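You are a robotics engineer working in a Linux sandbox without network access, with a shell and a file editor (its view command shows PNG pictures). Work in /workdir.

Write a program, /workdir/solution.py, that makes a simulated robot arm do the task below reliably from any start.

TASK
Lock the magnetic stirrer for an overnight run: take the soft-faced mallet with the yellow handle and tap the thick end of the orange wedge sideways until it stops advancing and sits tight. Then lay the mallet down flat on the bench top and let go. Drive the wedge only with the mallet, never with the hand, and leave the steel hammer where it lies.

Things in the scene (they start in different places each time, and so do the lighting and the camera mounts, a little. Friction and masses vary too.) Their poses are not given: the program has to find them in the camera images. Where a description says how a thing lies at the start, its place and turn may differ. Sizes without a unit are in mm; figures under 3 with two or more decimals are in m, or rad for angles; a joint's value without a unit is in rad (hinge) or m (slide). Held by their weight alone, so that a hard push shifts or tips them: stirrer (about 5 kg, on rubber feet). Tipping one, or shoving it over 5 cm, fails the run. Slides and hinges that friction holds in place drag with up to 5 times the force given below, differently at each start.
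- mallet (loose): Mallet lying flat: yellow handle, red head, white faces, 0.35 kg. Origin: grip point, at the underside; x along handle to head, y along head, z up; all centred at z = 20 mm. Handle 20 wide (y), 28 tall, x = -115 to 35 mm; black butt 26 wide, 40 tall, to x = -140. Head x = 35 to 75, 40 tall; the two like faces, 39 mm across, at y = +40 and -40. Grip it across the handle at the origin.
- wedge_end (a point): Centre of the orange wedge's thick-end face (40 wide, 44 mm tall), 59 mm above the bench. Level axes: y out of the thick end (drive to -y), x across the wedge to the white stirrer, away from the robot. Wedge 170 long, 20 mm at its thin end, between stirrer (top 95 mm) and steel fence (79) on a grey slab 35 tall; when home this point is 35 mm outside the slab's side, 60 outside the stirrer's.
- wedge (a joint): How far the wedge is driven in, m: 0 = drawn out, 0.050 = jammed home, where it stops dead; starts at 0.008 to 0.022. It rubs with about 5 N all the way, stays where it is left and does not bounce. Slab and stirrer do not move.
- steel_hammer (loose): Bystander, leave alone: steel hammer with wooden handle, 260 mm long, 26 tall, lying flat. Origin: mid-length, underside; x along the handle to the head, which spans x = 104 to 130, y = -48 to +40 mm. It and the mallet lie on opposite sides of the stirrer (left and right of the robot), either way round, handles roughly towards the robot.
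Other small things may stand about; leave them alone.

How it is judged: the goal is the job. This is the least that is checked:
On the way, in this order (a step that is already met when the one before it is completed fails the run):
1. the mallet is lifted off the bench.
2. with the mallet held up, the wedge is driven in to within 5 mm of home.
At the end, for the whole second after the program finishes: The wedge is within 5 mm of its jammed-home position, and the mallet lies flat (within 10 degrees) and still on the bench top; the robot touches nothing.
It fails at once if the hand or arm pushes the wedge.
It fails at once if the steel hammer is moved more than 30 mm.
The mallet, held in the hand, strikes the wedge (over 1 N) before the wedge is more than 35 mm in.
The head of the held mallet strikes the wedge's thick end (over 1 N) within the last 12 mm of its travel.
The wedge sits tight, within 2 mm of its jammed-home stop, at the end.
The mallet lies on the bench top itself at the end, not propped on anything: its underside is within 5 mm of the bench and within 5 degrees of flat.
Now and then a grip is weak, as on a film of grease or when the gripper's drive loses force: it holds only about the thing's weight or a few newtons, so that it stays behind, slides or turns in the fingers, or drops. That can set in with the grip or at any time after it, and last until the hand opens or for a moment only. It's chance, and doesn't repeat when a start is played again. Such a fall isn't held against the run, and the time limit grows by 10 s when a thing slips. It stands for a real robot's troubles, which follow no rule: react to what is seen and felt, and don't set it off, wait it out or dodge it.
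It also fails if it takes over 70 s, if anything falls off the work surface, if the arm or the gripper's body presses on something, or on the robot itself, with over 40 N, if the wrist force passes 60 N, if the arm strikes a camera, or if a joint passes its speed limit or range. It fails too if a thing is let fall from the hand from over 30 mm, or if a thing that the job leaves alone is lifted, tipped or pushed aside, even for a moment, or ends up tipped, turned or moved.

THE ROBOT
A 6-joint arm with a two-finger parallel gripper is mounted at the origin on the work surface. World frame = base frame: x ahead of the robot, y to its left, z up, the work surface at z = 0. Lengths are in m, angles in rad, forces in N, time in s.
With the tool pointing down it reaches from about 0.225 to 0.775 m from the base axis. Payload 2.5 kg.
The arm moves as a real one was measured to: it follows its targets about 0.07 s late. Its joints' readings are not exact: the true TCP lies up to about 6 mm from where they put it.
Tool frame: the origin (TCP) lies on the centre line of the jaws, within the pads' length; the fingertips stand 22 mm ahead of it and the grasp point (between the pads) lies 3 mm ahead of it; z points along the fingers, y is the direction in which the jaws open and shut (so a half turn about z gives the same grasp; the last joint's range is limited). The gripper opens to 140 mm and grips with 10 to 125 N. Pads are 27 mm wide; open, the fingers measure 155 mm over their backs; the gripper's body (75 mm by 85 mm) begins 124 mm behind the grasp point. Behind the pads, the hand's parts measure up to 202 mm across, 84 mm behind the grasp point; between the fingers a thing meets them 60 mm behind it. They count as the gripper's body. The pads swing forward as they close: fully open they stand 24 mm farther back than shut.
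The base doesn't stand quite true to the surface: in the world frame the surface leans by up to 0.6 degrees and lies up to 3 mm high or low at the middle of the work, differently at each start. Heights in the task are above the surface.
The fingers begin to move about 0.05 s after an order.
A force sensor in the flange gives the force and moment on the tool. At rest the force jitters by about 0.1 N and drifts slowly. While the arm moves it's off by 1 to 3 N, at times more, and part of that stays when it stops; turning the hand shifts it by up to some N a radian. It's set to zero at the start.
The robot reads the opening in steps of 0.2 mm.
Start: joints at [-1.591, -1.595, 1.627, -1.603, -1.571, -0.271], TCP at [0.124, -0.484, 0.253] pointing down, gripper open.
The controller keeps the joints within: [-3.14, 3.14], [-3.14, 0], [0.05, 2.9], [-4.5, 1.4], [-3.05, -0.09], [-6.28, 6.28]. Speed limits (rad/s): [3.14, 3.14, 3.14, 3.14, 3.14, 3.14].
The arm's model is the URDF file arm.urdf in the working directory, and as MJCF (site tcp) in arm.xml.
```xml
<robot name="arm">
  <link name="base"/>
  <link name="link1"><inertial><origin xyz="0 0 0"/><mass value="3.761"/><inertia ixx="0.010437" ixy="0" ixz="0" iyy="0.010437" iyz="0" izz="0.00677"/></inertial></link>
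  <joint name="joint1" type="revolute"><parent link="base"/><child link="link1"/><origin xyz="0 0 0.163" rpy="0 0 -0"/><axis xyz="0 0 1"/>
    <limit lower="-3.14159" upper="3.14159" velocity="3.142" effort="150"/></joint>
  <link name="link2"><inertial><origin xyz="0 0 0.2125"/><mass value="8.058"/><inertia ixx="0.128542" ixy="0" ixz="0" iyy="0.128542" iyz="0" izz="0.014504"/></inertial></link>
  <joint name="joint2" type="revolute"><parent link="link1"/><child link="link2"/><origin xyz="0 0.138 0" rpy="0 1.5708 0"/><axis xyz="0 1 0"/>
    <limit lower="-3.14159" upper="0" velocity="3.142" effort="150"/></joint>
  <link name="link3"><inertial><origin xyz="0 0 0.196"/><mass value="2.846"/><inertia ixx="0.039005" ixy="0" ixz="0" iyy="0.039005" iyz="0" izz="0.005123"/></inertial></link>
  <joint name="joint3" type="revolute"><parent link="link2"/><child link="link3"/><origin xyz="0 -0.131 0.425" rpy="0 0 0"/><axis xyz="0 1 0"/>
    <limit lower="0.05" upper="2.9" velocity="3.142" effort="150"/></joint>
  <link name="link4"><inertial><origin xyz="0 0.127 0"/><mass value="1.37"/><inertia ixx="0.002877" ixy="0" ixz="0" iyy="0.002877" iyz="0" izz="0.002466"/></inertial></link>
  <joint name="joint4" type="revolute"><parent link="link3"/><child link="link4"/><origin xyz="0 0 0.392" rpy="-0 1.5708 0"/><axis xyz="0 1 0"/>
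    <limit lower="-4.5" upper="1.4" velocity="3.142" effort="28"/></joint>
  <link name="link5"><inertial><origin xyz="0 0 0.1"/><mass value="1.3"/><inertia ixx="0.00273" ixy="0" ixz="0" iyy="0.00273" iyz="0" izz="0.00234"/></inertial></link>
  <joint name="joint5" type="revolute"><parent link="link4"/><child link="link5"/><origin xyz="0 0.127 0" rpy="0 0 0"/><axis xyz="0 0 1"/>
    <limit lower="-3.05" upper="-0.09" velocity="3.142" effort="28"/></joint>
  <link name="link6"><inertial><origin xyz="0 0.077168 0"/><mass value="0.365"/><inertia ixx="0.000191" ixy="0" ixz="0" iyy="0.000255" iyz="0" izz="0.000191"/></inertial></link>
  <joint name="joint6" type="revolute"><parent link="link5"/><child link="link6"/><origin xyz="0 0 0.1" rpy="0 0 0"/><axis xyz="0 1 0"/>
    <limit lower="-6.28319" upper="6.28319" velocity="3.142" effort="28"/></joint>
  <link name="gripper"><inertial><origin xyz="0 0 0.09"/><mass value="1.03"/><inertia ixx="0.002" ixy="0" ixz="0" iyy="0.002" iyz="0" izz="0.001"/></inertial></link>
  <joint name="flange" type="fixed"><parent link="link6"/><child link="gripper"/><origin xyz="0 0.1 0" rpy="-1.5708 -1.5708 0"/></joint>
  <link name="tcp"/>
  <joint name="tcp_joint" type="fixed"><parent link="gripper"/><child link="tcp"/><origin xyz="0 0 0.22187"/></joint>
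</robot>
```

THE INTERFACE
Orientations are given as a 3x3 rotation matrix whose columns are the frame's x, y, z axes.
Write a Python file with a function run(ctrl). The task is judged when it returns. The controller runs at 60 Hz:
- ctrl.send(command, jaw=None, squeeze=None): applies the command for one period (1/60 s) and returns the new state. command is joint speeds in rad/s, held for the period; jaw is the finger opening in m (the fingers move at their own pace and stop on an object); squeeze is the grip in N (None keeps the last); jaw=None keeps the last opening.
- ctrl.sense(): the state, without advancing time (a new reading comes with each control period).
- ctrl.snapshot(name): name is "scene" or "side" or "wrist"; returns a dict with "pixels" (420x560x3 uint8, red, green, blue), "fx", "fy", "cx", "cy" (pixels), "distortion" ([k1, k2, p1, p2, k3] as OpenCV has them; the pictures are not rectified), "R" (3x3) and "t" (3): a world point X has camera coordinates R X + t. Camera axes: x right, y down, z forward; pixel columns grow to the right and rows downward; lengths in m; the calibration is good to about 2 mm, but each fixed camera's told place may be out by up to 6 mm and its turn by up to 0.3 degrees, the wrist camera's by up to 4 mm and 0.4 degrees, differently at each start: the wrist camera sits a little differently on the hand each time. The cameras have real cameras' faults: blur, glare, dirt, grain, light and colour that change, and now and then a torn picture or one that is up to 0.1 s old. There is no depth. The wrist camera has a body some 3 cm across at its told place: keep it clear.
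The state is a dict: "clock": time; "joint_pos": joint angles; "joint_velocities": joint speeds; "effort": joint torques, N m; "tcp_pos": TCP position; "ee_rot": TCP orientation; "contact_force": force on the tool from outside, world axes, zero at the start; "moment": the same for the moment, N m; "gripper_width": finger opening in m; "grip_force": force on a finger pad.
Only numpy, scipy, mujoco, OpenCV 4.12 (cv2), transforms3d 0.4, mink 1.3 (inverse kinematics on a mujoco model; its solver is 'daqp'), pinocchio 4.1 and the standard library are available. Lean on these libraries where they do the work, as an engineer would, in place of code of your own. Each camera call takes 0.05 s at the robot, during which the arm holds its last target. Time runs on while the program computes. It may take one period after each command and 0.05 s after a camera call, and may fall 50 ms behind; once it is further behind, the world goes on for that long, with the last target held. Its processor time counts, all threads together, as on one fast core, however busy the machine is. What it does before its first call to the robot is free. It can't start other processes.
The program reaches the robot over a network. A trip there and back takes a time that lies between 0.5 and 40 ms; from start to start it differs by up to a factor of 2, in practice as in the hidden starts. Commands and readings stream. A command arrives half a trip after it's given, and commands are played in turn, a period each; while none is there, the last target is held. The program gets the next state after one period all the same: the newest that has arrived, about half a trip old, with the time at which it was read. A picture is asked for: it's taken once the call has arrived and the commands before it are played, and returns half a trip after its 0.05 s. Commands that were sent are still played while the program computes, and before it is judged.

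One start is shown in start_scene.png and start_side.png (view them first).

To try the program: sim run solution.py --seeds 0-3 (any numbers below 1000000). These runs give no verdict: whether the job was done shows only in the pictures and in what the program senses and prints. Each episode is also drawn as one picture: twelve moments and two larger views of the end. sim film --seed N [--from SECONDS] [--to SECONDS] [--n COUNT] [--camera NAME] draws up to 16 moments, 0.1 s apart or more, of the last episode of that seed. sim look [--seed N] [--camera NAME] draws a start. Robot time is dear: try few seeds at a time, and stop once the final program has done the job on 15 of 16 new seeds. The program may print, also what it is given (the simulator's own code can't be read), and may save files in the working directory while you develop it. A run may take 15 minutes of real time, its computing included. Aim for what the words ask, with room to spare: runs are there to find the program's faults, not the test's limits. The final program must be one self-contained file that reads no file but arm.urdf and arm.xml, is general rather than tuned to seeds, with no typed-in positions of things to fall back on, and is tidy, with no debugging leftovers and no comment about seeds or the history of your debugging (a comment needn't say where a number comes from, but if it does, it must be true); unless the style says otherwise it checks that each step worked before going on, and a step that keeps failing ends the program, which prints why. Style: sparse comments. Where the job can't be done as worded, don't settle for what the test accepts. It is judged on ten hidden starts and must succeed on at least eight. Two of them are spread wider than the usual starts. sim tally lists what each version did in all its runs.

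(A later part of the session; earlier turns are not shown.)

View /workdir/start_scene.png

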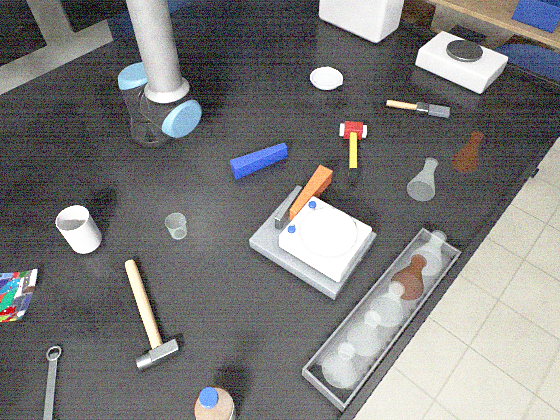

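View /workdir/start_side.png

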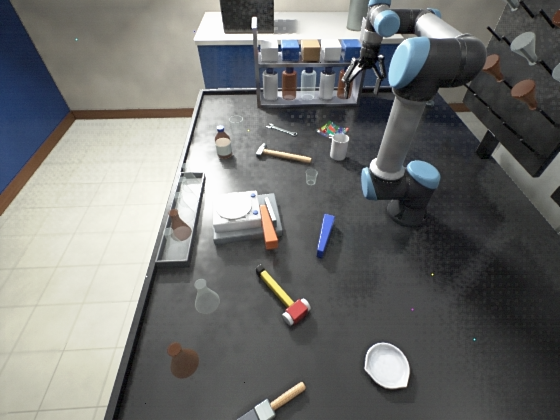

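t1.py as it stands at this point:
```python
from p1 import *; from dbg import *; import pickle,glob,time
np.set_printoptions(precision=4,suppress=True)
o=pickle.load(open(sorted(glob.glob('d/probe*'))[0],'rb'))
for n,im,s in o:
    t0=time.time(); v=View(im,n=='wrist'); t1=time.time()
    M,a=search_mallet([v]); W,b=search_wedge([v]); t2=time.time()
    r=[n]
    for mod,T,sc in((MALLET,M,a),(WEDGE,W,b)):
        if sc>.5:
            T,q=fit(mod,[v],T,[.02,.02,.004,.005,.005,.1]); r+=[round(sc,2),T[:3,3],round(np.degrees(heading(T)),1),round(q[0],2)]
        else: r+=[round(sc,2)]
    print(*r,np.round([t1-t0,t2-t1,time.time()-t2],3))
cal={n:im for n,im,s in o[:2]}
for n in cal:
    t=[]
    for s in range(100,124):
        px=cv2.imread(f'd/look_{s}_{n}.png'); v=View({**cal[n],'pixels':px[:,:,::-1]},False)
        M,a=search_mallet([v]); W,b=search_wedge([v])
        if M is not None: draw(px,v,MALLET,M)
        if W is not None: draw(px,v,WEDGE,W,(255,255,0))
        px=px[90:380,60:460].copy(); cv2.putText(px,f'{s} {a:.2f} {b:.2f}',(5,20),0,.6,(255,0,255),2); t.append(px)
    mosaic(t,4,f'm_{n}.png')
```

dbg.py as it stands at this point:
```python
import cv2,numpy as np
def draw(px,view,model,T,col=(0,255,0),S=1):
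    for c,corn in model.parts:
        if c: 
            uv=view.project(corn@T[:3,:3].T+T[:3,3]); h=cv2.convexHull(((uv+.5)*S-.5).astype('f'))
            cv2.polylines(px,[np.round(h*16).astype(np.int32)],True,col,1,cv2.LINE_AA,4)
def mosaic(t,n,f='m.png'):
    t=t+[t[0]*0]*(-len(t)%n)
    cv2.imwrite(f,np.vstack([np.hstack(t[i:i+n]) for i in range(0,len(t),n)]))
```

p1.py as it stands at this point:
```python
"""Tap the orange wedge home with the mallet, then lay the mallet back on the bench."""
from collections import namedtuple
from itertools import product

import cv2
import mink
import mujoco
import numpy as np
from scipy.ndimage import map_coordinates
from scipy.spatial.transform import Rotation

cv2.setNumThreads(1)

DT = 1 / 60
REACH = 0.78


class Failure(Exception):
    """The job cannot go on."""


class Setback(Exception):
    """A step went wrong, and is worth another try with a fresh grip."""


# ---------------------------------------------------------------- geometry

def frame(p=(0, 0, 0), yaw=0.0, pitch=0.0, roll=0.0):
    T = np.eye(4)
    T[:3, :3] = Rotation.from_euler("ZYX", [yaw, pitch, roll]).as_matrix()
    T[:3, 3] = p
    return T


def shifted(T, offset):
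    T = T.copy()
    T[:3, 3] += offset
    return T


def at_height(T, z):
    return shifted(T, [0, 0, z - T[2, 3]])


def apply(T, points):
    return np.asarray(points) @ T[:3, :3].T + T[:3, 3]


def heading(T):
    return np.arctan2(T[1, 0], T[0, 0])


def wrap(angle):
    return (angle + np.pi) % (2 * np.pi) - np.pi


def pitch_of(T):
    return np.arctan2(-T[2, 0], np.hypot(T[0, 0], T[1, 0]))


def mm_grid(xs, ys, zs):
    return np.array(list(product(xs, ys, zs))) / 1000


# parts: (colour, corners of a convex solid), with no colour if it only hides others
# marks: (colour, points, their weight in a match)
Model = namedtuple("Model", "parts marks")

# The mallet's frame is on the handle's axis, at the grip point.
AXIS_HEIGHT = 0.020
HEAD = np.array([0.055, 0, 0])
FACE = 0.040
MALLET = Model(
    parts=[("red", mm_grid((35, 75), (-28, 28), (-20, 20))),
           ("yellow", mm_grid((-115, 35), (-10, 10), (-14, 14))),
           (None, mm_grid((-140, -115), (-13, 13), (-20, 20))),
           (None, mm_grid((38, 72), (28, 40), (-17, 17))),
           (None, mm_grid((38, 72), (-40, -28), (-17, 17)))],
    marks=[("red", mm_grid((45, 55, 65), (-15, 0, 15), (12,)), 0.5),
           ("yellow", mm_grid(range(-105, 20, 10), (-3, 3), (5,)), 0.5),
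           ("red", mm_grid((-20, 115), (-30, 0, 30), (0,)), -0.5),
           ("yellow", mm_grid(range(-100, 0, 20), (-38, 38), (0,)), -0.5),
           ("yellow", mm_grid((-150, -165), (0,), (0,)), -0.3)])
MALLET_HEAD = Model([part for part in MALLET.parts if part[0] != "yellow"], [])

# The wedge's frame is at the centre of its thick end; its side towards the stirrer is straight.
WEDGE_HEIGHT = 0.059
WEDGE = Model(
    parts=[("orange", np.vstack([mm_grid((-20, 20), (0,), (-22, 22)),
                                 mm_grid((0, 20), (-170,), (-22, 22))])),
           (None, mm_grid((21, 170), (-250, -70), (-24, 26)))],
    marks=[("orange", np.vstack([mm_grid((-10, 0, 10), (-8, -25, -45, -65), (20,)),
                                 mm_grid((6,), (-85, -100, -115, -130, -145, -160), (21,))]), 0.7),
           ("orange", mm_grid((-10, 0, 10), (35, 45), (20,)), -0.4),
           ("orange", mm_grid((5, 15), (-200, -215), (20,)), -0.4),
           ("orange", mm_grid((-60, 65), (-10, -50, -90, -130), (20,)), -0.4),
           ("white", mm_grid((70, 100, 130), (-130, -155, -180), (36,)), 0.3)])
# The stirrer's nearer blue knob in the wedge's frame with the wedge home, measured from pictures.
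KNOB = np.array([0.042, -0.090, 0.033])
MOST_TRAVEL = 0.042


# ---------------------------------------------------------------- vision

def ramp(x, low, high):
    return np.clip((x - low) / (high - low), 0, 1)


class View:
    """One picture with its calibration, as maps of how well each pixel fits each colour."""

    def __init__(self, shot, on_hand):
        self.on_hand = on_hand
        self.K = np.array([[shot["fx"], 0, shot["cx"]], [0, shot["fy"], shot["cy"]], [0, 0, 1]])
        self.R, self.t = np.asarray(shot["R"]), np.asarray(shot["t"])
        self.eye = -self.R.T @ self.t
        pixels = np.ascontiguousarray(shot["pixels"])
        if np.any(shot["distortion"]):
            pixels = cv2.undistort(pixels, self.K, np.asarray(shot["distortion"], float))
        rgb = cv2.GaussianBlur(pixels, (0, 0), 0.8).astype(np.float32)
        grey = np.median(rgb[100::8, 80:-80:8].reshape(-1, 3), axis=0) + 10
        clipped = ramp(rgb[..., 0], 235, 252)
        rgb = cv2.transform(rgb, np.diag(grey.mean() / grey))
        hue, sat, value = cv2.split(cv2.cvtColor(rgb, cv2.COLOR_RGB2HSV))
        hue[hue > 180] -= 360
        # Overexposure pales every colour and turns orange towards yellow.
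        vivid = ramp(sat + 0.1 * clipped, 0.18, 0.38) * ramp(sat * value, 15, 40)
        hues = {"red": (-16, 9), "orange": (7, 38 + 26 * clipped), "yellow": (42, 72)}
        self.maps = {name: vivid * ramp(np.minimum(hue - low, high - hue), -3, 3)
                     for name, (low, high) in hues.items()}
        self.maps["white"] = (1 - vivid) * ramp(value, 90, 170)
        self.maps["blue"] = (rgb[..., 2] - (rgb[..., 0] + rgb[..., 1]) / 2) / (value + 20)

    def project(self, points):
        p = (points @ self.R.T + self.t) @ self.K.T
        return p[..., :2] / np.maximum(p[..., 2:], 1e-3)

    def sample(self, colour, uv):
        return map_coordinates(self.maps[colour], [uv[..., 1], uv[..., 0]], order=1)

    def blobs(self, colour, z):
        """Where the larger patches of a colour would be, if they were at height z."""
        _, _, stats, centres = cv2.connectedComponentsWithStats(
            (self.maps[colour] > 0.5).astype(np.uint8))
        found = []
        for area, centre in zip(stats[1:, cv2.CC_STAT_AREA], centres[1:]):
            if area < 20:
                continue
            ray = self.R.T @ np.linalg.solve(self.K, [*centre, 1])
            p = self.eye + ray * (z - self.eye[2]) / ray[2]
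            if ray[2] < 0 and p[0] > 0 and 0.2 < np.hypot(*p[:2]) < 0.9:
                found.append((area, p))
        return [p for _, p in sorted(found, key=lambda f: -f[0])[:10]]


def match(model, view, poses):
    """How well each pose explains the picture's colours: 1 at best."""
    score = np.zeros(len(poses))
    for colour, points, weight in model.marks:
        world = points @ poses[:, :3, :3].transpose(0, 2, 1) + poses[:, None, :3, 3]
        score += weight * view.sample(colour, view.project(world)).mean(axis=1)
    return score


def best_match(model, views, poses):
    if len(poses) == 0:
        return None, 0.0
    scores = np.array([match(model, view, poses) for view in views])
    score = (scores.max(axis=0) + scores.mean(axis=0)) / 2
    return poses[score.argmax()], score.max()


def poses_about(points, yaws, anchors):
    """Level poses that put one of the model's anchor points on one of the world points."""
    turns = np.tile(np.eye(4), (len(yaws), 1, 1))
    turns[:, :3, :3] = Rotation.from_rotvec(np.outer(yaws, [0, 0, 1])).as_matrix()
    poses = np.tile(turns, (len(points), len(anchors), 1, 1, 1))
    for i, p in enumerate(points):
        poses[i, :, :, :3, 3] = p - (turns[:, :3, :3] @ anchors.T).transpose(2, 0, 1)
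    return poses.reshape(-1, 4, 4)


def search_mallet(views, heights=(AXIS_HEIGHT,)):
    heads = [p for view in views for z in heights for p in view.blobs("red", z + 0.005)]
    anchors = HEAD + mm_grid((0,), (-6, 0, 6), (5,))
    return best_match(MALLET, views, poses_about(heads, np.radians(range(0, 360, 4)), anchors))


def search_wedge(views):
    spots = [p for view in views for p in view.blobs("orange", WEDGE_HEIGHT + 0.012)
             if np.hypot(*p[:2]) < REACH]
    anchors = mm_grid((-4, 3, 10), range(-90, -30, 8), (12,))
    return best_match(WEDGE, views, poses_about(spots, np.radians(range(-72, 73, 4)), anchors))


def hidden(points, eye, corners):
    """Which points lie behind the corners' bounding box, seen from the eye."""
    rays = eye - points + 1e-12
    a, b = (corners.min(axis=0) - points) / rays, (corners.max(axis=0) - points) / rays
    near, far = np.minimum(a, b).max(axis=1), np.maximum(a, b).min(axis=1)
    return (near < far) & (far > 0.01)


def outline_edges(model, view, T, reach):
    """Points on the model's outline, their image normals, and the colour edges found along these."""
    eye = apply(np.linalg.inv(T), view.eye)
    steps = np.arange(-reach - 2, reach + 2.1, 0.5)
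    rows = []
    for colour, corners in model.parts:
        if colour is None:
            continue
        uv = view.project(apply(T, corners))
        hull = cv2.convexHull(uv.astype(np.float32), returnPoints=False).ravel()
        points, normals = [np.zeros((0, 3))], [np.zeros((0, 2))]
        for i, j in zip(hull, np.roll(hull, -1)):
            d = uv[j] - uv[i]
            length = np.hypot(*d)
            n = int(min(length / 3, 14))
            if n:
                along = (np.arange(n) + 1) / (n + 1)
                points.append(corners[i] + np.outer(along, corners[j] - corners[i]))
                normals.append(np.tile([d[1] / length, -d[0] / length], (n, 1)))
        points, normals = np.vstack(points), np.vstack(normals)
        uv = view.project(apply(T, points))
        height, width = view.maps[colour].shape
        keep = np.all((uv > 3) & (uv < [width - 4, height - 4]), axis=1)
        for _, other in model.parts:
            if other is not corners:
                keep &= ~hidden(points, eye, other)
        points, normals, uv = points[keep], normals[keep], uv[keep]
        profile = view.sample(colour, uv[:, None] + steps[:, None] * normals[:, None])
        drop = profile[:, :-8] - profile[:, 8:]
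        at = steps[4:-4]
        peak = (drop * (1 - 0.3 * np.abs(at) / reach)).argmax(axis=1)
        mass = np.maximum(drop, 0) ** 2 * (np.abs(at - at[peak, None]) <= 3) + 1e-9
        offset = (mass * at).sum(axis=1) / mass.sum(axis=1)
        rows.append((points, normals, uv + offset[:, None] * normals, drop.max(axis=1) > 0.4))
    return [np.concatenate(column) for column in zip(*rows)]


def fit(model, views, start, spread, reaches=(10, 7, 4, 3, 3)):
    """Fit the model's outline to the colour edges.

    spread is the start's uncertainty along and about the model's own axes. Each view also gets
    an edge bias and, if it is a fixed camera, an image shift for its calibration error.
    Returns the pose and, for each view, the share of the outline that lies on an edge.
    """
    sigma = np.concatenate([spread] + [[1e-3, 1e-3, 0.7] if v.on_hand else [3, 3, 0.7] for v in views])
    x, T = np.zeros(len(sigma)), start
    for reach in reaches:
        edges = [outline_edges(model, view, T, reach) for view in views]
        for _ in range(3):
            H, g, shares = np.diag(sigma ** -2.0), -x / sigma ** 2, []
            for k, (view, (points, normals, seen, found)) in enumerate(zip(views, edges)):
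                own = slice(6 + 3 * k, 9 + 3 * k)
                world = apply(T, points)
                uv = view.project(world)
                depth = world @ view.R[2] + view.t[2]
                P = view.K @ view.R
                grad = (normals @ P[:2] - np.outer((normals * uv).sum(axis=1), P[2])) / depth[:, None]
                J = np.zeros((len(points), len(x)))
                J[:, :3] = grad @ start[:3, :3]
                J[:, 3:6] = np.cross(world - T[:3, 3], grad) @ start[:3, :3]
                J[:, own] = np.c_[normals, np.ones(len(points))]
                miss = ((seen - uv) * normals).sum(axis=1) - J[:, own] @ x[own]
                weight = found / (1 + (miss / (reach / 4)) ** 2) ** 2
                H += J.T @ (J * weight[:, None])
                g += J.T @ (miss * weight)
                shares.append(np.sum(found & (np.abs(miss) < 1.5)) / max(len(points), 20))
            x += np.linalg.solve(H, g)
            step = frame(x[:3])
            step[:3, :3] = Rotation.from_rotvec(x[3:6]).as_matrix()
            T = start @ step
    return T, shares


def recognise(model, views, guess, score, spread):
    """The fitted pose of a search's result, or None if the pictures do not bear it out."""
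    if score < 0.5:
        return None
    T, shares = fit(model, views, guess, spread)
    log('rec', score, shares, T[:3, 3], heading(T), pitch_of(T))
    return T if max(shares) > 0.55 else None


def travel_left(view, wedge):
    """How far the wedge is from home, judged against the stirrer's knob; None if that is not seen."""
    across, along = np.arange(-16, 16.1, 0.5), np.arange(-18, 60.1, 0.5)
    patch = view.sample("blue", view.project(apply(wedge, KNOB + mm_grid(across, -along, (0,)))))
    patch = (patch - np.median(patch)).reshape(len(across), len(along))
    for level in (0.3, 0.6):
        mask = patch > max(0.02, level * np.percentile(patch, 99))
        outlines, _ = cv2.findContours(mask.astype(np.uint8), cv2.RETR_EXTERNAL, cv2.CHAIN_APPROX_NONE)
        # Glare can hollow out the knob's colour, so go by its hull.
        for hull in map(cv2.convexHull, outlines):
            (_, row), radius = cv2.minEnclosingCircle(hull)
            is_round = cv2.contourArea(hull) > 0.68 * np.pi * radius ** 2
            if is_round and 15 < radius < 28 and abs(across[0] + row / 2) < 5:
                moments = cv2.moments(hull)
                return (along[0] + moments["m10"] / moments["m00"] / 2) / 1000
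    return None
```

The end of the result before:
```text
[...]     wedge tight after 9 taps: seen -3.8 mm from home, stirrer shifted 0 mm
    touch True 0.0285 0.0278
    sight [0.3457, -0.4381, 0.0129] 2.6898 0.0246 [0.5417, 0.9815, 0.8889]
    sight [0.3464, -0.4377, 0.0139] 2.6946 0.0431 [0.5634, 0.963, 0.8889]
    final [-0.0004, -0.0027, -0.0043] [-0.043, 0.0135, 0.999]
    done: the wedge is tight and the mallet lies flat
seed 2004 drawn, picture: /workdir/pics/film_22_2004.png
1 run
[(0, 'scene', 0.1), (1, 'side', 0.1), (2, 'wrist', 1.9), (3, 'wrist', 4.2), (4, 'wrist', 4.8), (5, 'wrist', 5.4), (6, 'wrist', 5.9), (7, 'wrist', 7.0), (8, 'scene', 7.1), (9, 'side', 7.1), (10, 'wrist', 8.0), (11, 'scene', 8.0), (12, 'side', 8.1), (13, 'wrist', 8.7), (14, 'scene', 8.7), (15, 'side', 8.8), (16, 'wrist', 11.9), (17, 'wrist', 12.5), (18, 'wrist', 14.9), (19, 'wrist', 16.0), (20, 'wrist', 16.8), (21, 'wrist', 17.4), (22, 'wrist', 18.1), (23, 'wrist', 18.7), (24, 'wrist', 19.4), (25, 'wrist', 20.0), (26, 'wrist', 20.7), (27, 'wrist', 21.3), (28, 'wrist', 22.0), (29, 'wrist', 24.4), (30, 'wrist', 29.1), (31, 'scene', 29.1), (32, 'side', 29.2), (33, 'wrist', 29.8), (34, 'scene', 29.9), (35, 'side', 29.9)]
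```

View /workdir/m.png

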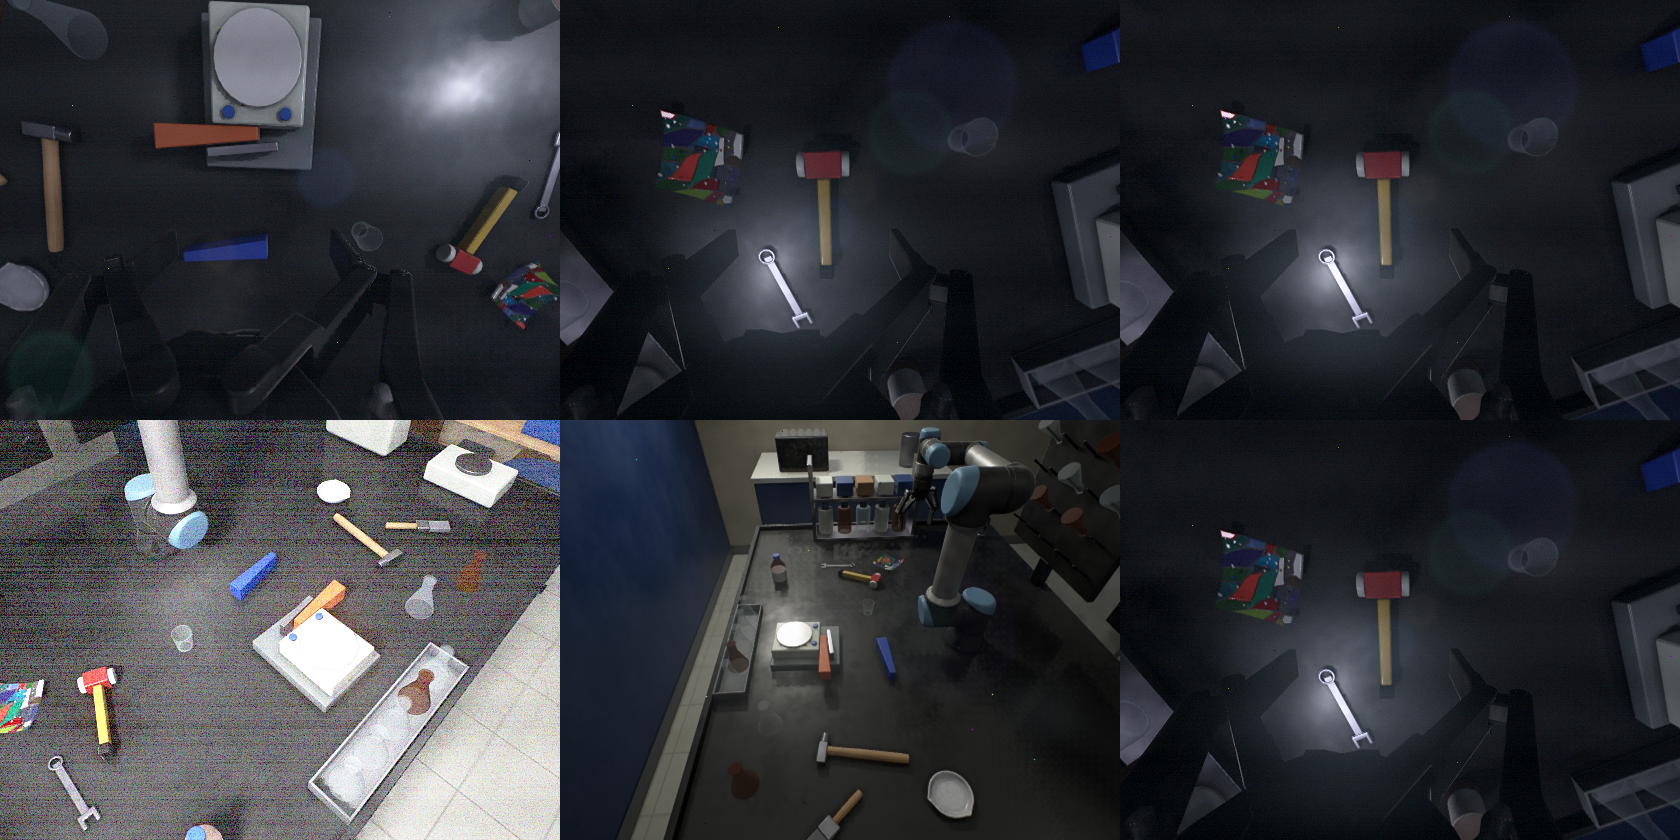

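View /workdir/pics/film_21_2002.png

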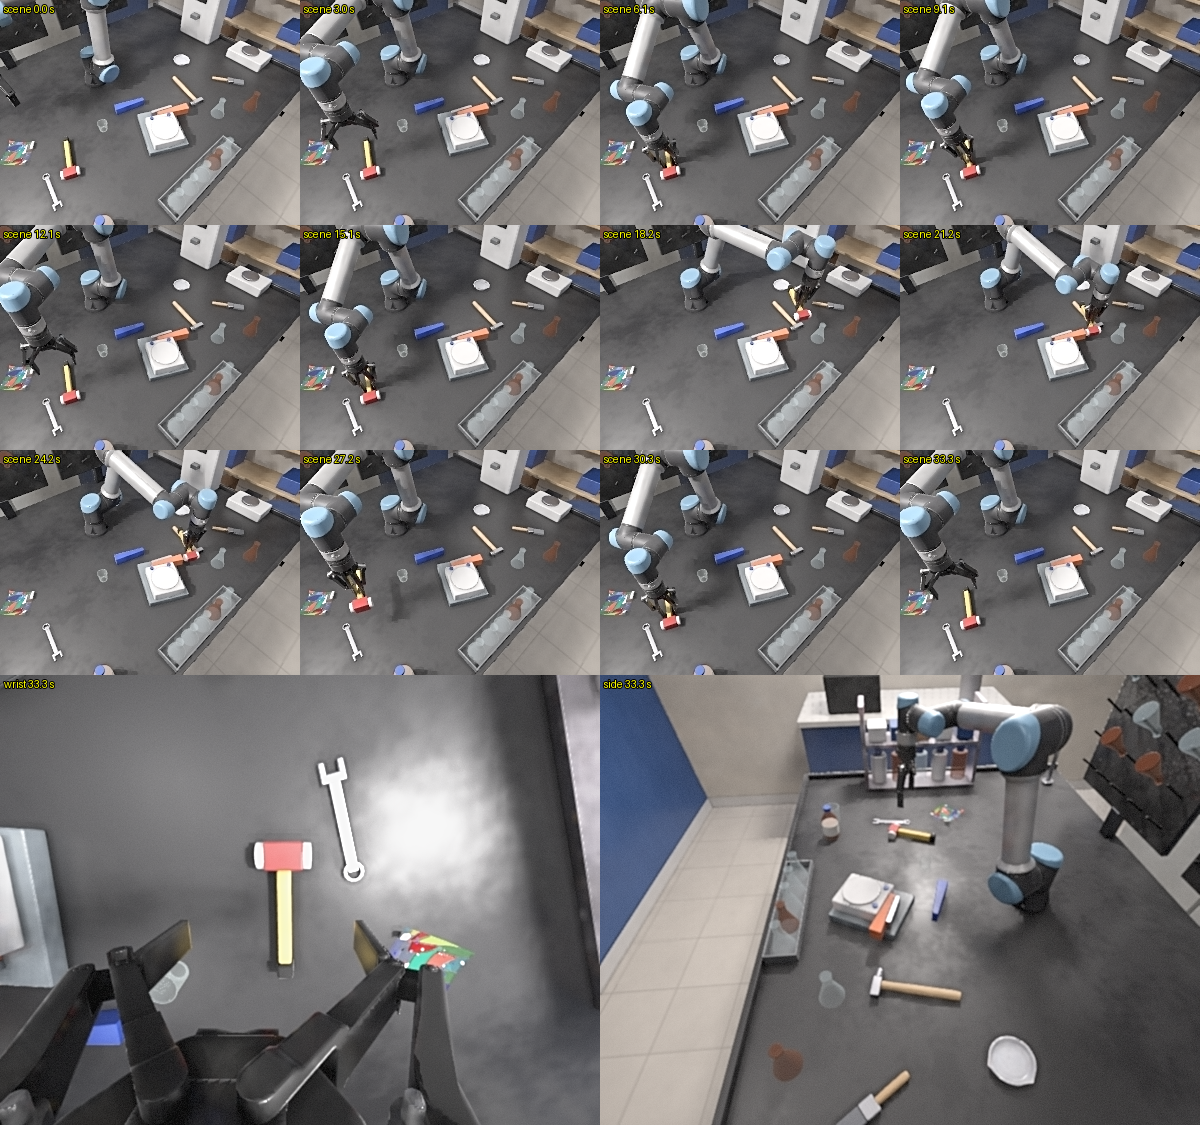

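```bash
cd /workdir; cp p1.py p1old.py; python - <<'E'
s=open('p1.py').read()
s=s.replace('ramp(sat * value, 15, 40)','ramp(sat * value / exposure, 15, 40)').replace('"yellow": (42, 72)','"yellow": (30, 75)').replace('"red": (-16, 9)','"red": (-22, 10)')
s=s.replace('''        hue[hue > 180] -= 360
''','''        hue[hue > 180] -= 360
        exposure = np.clip(grey.mean() / 75, 0.4, 1)
''').replace('ramp(value, 90, 170)','ramp(value / exposure, 90, 170)')
open('p1.py','w').write(s)
E
cat > t9.py <<'E'
import p1,p1old,pickle,glob,numpy as np
from p1 import frame,apply,HEAD
np.set_printoptions(precision=2,suppress=True,linewidth=220)
DOWN=frame(roll=np.pi)
P=[(1,1,1),(.5,.5,.5),(.35,.35,.38),(1.6,1.6,1.6),(2.2,2.2,2.2),(1.2,1,.75),(.8,1,1.25),(1,1.15,1),(1.1,.9,1.1)]
res={}
for f in sorted(glob.glob('d/log*'))[1:]:
    S,I=pickle.load(open(f,'rb')); ws=[i for i,x in enumerate(I) if x[0]=='wrist' and x[2]['ee_rot'][2,2]>-.99 and x[2]['grip_force']>90]
    v=p1.View(I[3][1],1); M,_=p1.search_mallet([v]); M,_=p1.fit(p1.MALLET,[v],M,(.02,.02,.012,.005,.01,.1))
    j=[i for i in ws if I[i][2]['tcp_pos'][2]<.1][2]; v=p1.View(I[j][1],1); W,_=p1.search_wedge([v]); W,_=p1.fit(p1.WEDGE,[v],W,(.02,.02,.012,.005,.01,.1))
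    T=frame(I[j][2]['tcp_pos']); T[:3,:3]=I[j][2]['ee_rot']; H,_=p1.fit(p1.MALLET_HEAD,[v],T@DOWN@frame((0,0,-.01)),(.01,.004,.01,.01,.03,.02))
    for m in (p1old,p1):
        r=[]
        for g in P:
            mk=lambda i:m.View({**I[i][1],'pixels':np.clip(I[i][1]['pixels']*np.array(g),0,255).astype('u1')},1)
            a,qa=m.fit(m.MALLET,[mk(3)],M,(.02,.02,.012,.005,.01,.1)); v=mk(j)
            b,qb=m.fit(m.WEDGE,[v],W,(.002,.01,1e-4,1e-4,1e-4,.01)); c,qc=m.fit(m.MALLET_HEAD,[v],H,(.01,.004,.01,.01,.03,.02))
            r.append([qa[0],qb[0],qc[0],m.travel_left(v,b) is not None,1e3*np.linalg.norm(a[:3,3]-M[:3,3]),1e3*np.linalg.norm(b[:3,3]-W[:3,3]),1e3*np.linalg.norm(apply(c,HEAD)-apply(H,HEAD))])
        res.setdefault(m.__name__,[]).append(r)
for k,r in res.items():
    r=np.array(r,float); print(k,len(r))
    for i,g in enumerate(P): print(g,'min',r[:,i,:3].min(0),'med',np.median(r[:,i,:3],0),'knob',r[:,i,3].mean().round(2),'maxerr',r[:,i,4:].max(0))
E
python t9.py; python t1.py >/dev/null; sim film --seed 2002 --from 6 --to 10.5 --n 16 --camera wrist
```

View /workdir/m_scene.png

```text
p1old 12
(1, 1, 1) min [0.55 0.44 0.92] med [0.95 0.98 0.92] knob 0.92 maxerr [2.08 0.57 1.69]
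(0.5, 0.5, 0.5) min [0.55 0.25 0.93] med [0.99 0.67 1.  ] knob 0.92 maxerr [8.25 2.02 5.58]
(0.35, 0.35, 0.38) min [0.   0.23 0.03] med [1.   0.52 1.  ] knob 0.92 maxerr [11.69  2.15  5.81]
(1.6, 1.6, 1.6) min [0.55 0.33 0.68] med [0.79 0.82 0.92] knob 0.58 maxerr [9.04 1.17 1.92]
(2.2, 2.2, 2.2) min [0.12 0.4  0.65] med [0.64 0.72 0.83] knob 0.33 maxerr [ 7.57  0.89 11.45]
(1.2, 1, 0.75) min [0.55 0.42 0.87] med [0.89 0.98 0.92] knob 0.92 maxerr [14.74  0.91  2.89]
(0.8, 1, 1.25) min [0.71 0.4  0.92] med [0.95 0.88 0.95] knob 0.92 maxerr [9.66 0.73 2.2 ]
(1, 1.15, 1) min [0.67 0.38 0.9 ] med [0.95 0.98 0.92] knob 0.92 maxerr [10.67  0.88  2.  ]
(1.1, 0.9, 1.1) min [0.55 0.25 0.92] med [0.93 0.97 0.92] knob 0.92 maxerr [5.09 1.37 1.16]
p1 12
(1, 1, 1) min [0.75 0.38 0.9 ] med [0.95 0.98 0.92] knob 0.92 maxerr [0.76 0.31 0.69]
(0.5, 0.5, 0.5) min [0.92 0.38 0.88] med [0.95 0.97 0.92] knob 0.92 maxerr [2.27 0.38 1.14]
(0.35, 0.35, 0.38) min [0.93 0.38 0.92] med [0.97 0.97 0.93] knob 0.92 maxerr [4.59 0.68 2.34]
(1.6, 1.6, 1.6) min [0.59 0.33 0.7 ] med [0.8  0.82 0.92] knob 0.58 maxerr [6.25 1.14 1.84]
(2.2, 2.2, 2.2) min [0.29 0.4  0.65] med [0.7  0.72 0.83] knob 0.33 maxerr [ 7.76  0.89 11.24]
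(1.2, 1, 0.75) min [0.64 0.38 0.85] med [0.92 0.96 0.92] knob 0.92 maxerr [10.45  0.92  2.48]
(0.8, 1, 1.25) min [0.76 0.38 0.9 ] med [0.93 0.88 0.92] knob 0.92 maxerr [4.02 0.49 1.29]
(1, 1.15, 1) min [0.77 0.35 0.88] med [0.95 0.98 0.92] knob 0.92 maxerr [10.31  1.    2.1 ]
(1.1, 0.9, 1.1) min [0.75 0.35 0.83] med [0.92 0.97 0.92] knob 0.92 maxerr [5.78 1.07 0.95]
picture: /workdir/pics/part_2_2002.png
```

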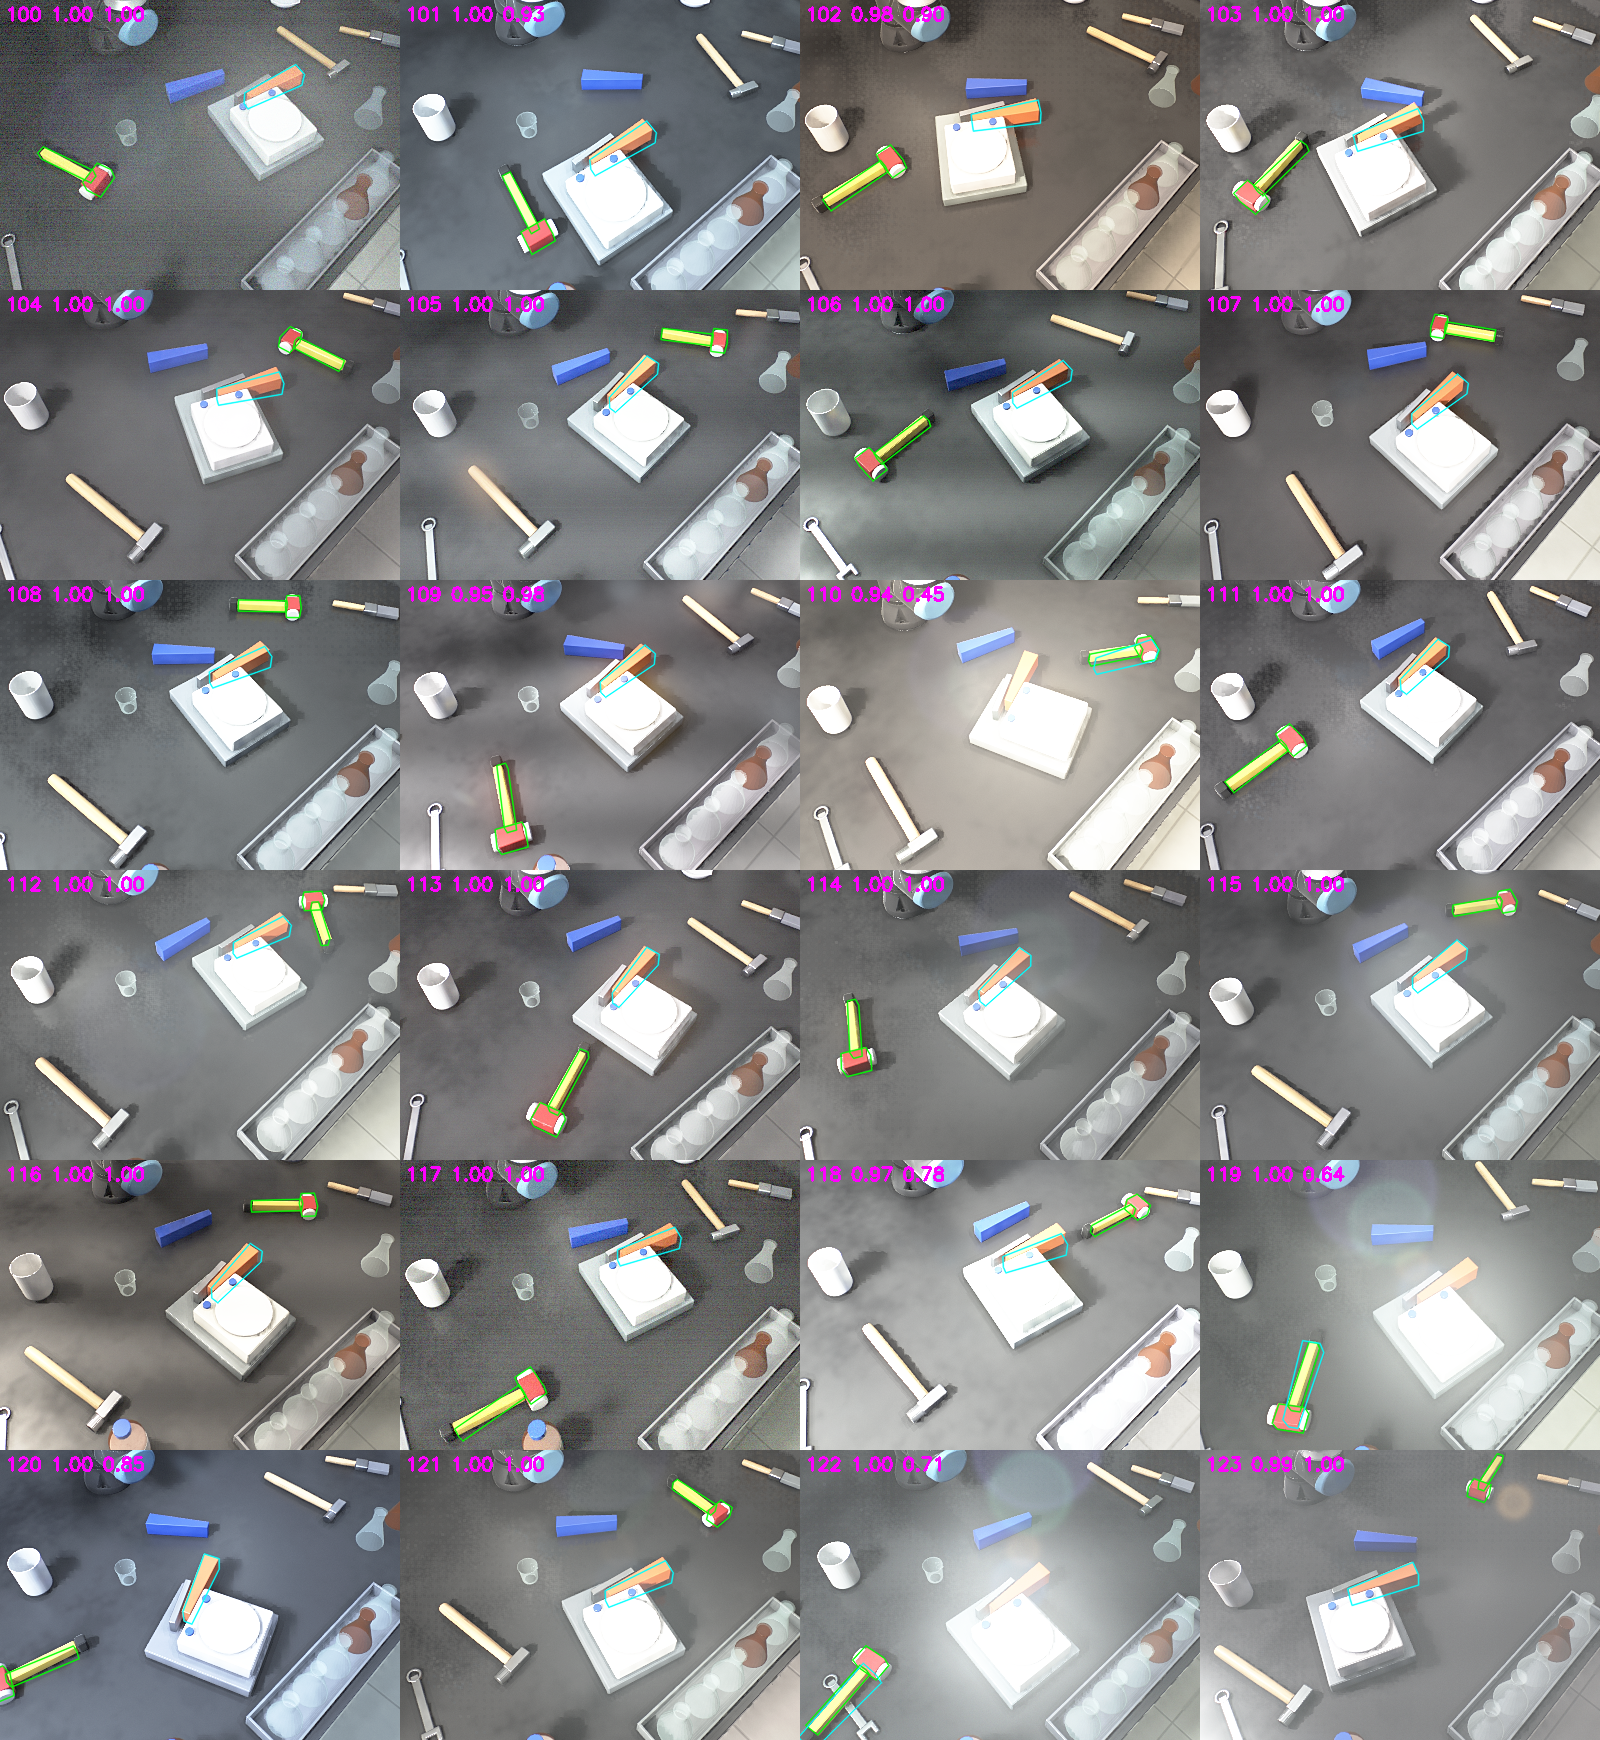

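```bash
cd /workdir; cat > t10.py <<'E'
from p1 import *; from dbg import *; import pickle,glob
t=[]
for f in sorted(glob.glob('d/log*'))[1:]:
    S,I=pickle.load(open(f,'rb')); ws=[i for i,x in enumerate(I) if x[0]=='wrist' and x[2]['ee_rot'][2,2]>-.99 and x[2]['grip_force']>90 and x[2]['tcp_pos'][2]<.1]
    Q=[];L=[];W=None
    for j in ws:
        v=View(I[j][1],1); W0,sc=search_wedge([v])
        if sc<.4: continue
        W,q=fit(WEDGE,[v],W0,(.02,.02,.012,.005,.01,.1)); Q.append(round(float(q[0]),2)); l=travel_left(v,W); L.append(None if l is None else round(float(l*1e3),1))
        if j==ws[2]:
            px=cv2.resize(I[j][1]['pixels'][:,:,::-1],None,fx=2,fy=2,interpolation=2); draw(px,v,WEDGE,W,S=2); t.append(px[240:460,600:])
            t.append(cv2.resize((np.dstack([v.maps[k] for k in('white','orange','red')])*255).astype('u1'),None,fx=2,fy=2)[240:460,600:])
    print(Q,L)
mosaic(t,4)
E
python t10.py
```

View /workdir/m.png

View /workdir/pics/part_2_2002.png

```text
[1.0, 1.0, 0.98, 1.0, 1.0, 0.98, 1.0, 0.98, 1.0, 1.0] [30.4, 26.8, 21.9, 16.4, 10.5, 4.5, 1.6, 0.0, 0.2, 0.3]
[0.98, 1.0, 1.0, 1.0, 1.0, 1.0, 1.0, 1.0, 1.0, 1.0, 1.0, 1.0] [37.5, 33.2, 27.8, 22.3, 16.5, 10.5, 5.5, 3.2, 1.1, -1.1, -1.2, -1.2]
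[0.98, 1.0, 1.0, 0.96, 0.93, 1.0, 1.0, 1.0, 0.96, 1.0, 1.0, 1.0, 1.0, 1.0] [36.5, 32.9, 27.3, 22.3, 16.4, 10.1, 4.3, 1.9, -0.3, -0.7, -0.7, -0.7, -0.8, -0.8]
[0.76, 0.72, 0.72, 0.71, 0.76, 0.73, 0.71, 0.66, 0.74, 0.67] [30.5, 27.9, 23.4, 21.6, 12.6, 10.7, 6.8, 2.7, 0.4, 0.9]
[1.0, 1.0, 0.98, 0.96, 0.96, 0.96, 0.85, 0.87, 0.85, 0.89, 0.85, 0.8, 0.8] [29.3, 26.2, 21.3, 15.7, 10.1, 4.2, -1.0, -1.0, -1.0, -1.0, -1.1, -1.1, -1.0]
[0.98, 0.91, 0.91, 0.89, 0.91, 0.89, 0.96, 0.89, 0.91, 0.85, 0.93, 0.87, 0.87] [34.3, 29.0, 23.1, 17.2, 10.9, 5.2, -0.6, -1.7, -1.4, -1.4, -1.4, -2.1, -1.7]
[1.0, 1.0, 1.0, 1.0, 1.0, 1.0, 1.0, 1.0, 1.0, 1.0, 1.0, 1.0, 1.0, 0.98, 0.98, 1.0, 1.0, 1.0] [34.7, 30.0, 24.0, 18.3, 12.3, 12.4, 12.4, 12.4, 12.4, 12.4, 12.5, 12.3, 8.3, 2.9, 1.2, -0.7, -0.6, -0.7]
[0.4, 0.79, 0.67, 0.42, 0.67, 0.38, 0.72, 0.89, 0.93, 0.62] [None, 19.5, 14.7, None, 4.8, None, -2.1, 0.2, 0.2, -2.3]
[0.59, 0.63, 0.44, 0.57, 0.57, 0.57, 0.3, 0.59, 0.45, 0.41, 0.35, 0.37, 0.61, 0.65] [None, 31.7, None, 20.9, 14.6, 8.4, None, 0.3, 7.9, 5.1, 7.0, 3.8, -0.7, -0.1]
[0.31, 0.18, 1.0, 0.98, 0.98, 0.98, 0.98, 0.96, 0.93, 0.96, 0.96, 0.93, 0.93] [None, None, 33.1, 29.0, 23.3, 18.0, 12.0, 6.3, 2.4, 0.1, -0.8, -0.7, -0.6]
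[0.96, 1.0, 1.0, 1.0, 0.98, 1.0, 0.98, 1.0, 1.0, 1.0, 1.0] [37.9, 34.1, 29.1, 23.5, 17.9, 11.8, 5.8, 1.9, -0.3, -0.2, -0.2]
[0.78, 0.72, 0.91, 0.83, 0.83, 0.89, 0.85, 0.74, 0.83, 0.8] [31.8, 22.9, 16.0, 9.7, 3.9, 1.6, -0.5, -1.4, -1.4, -1.6]
```

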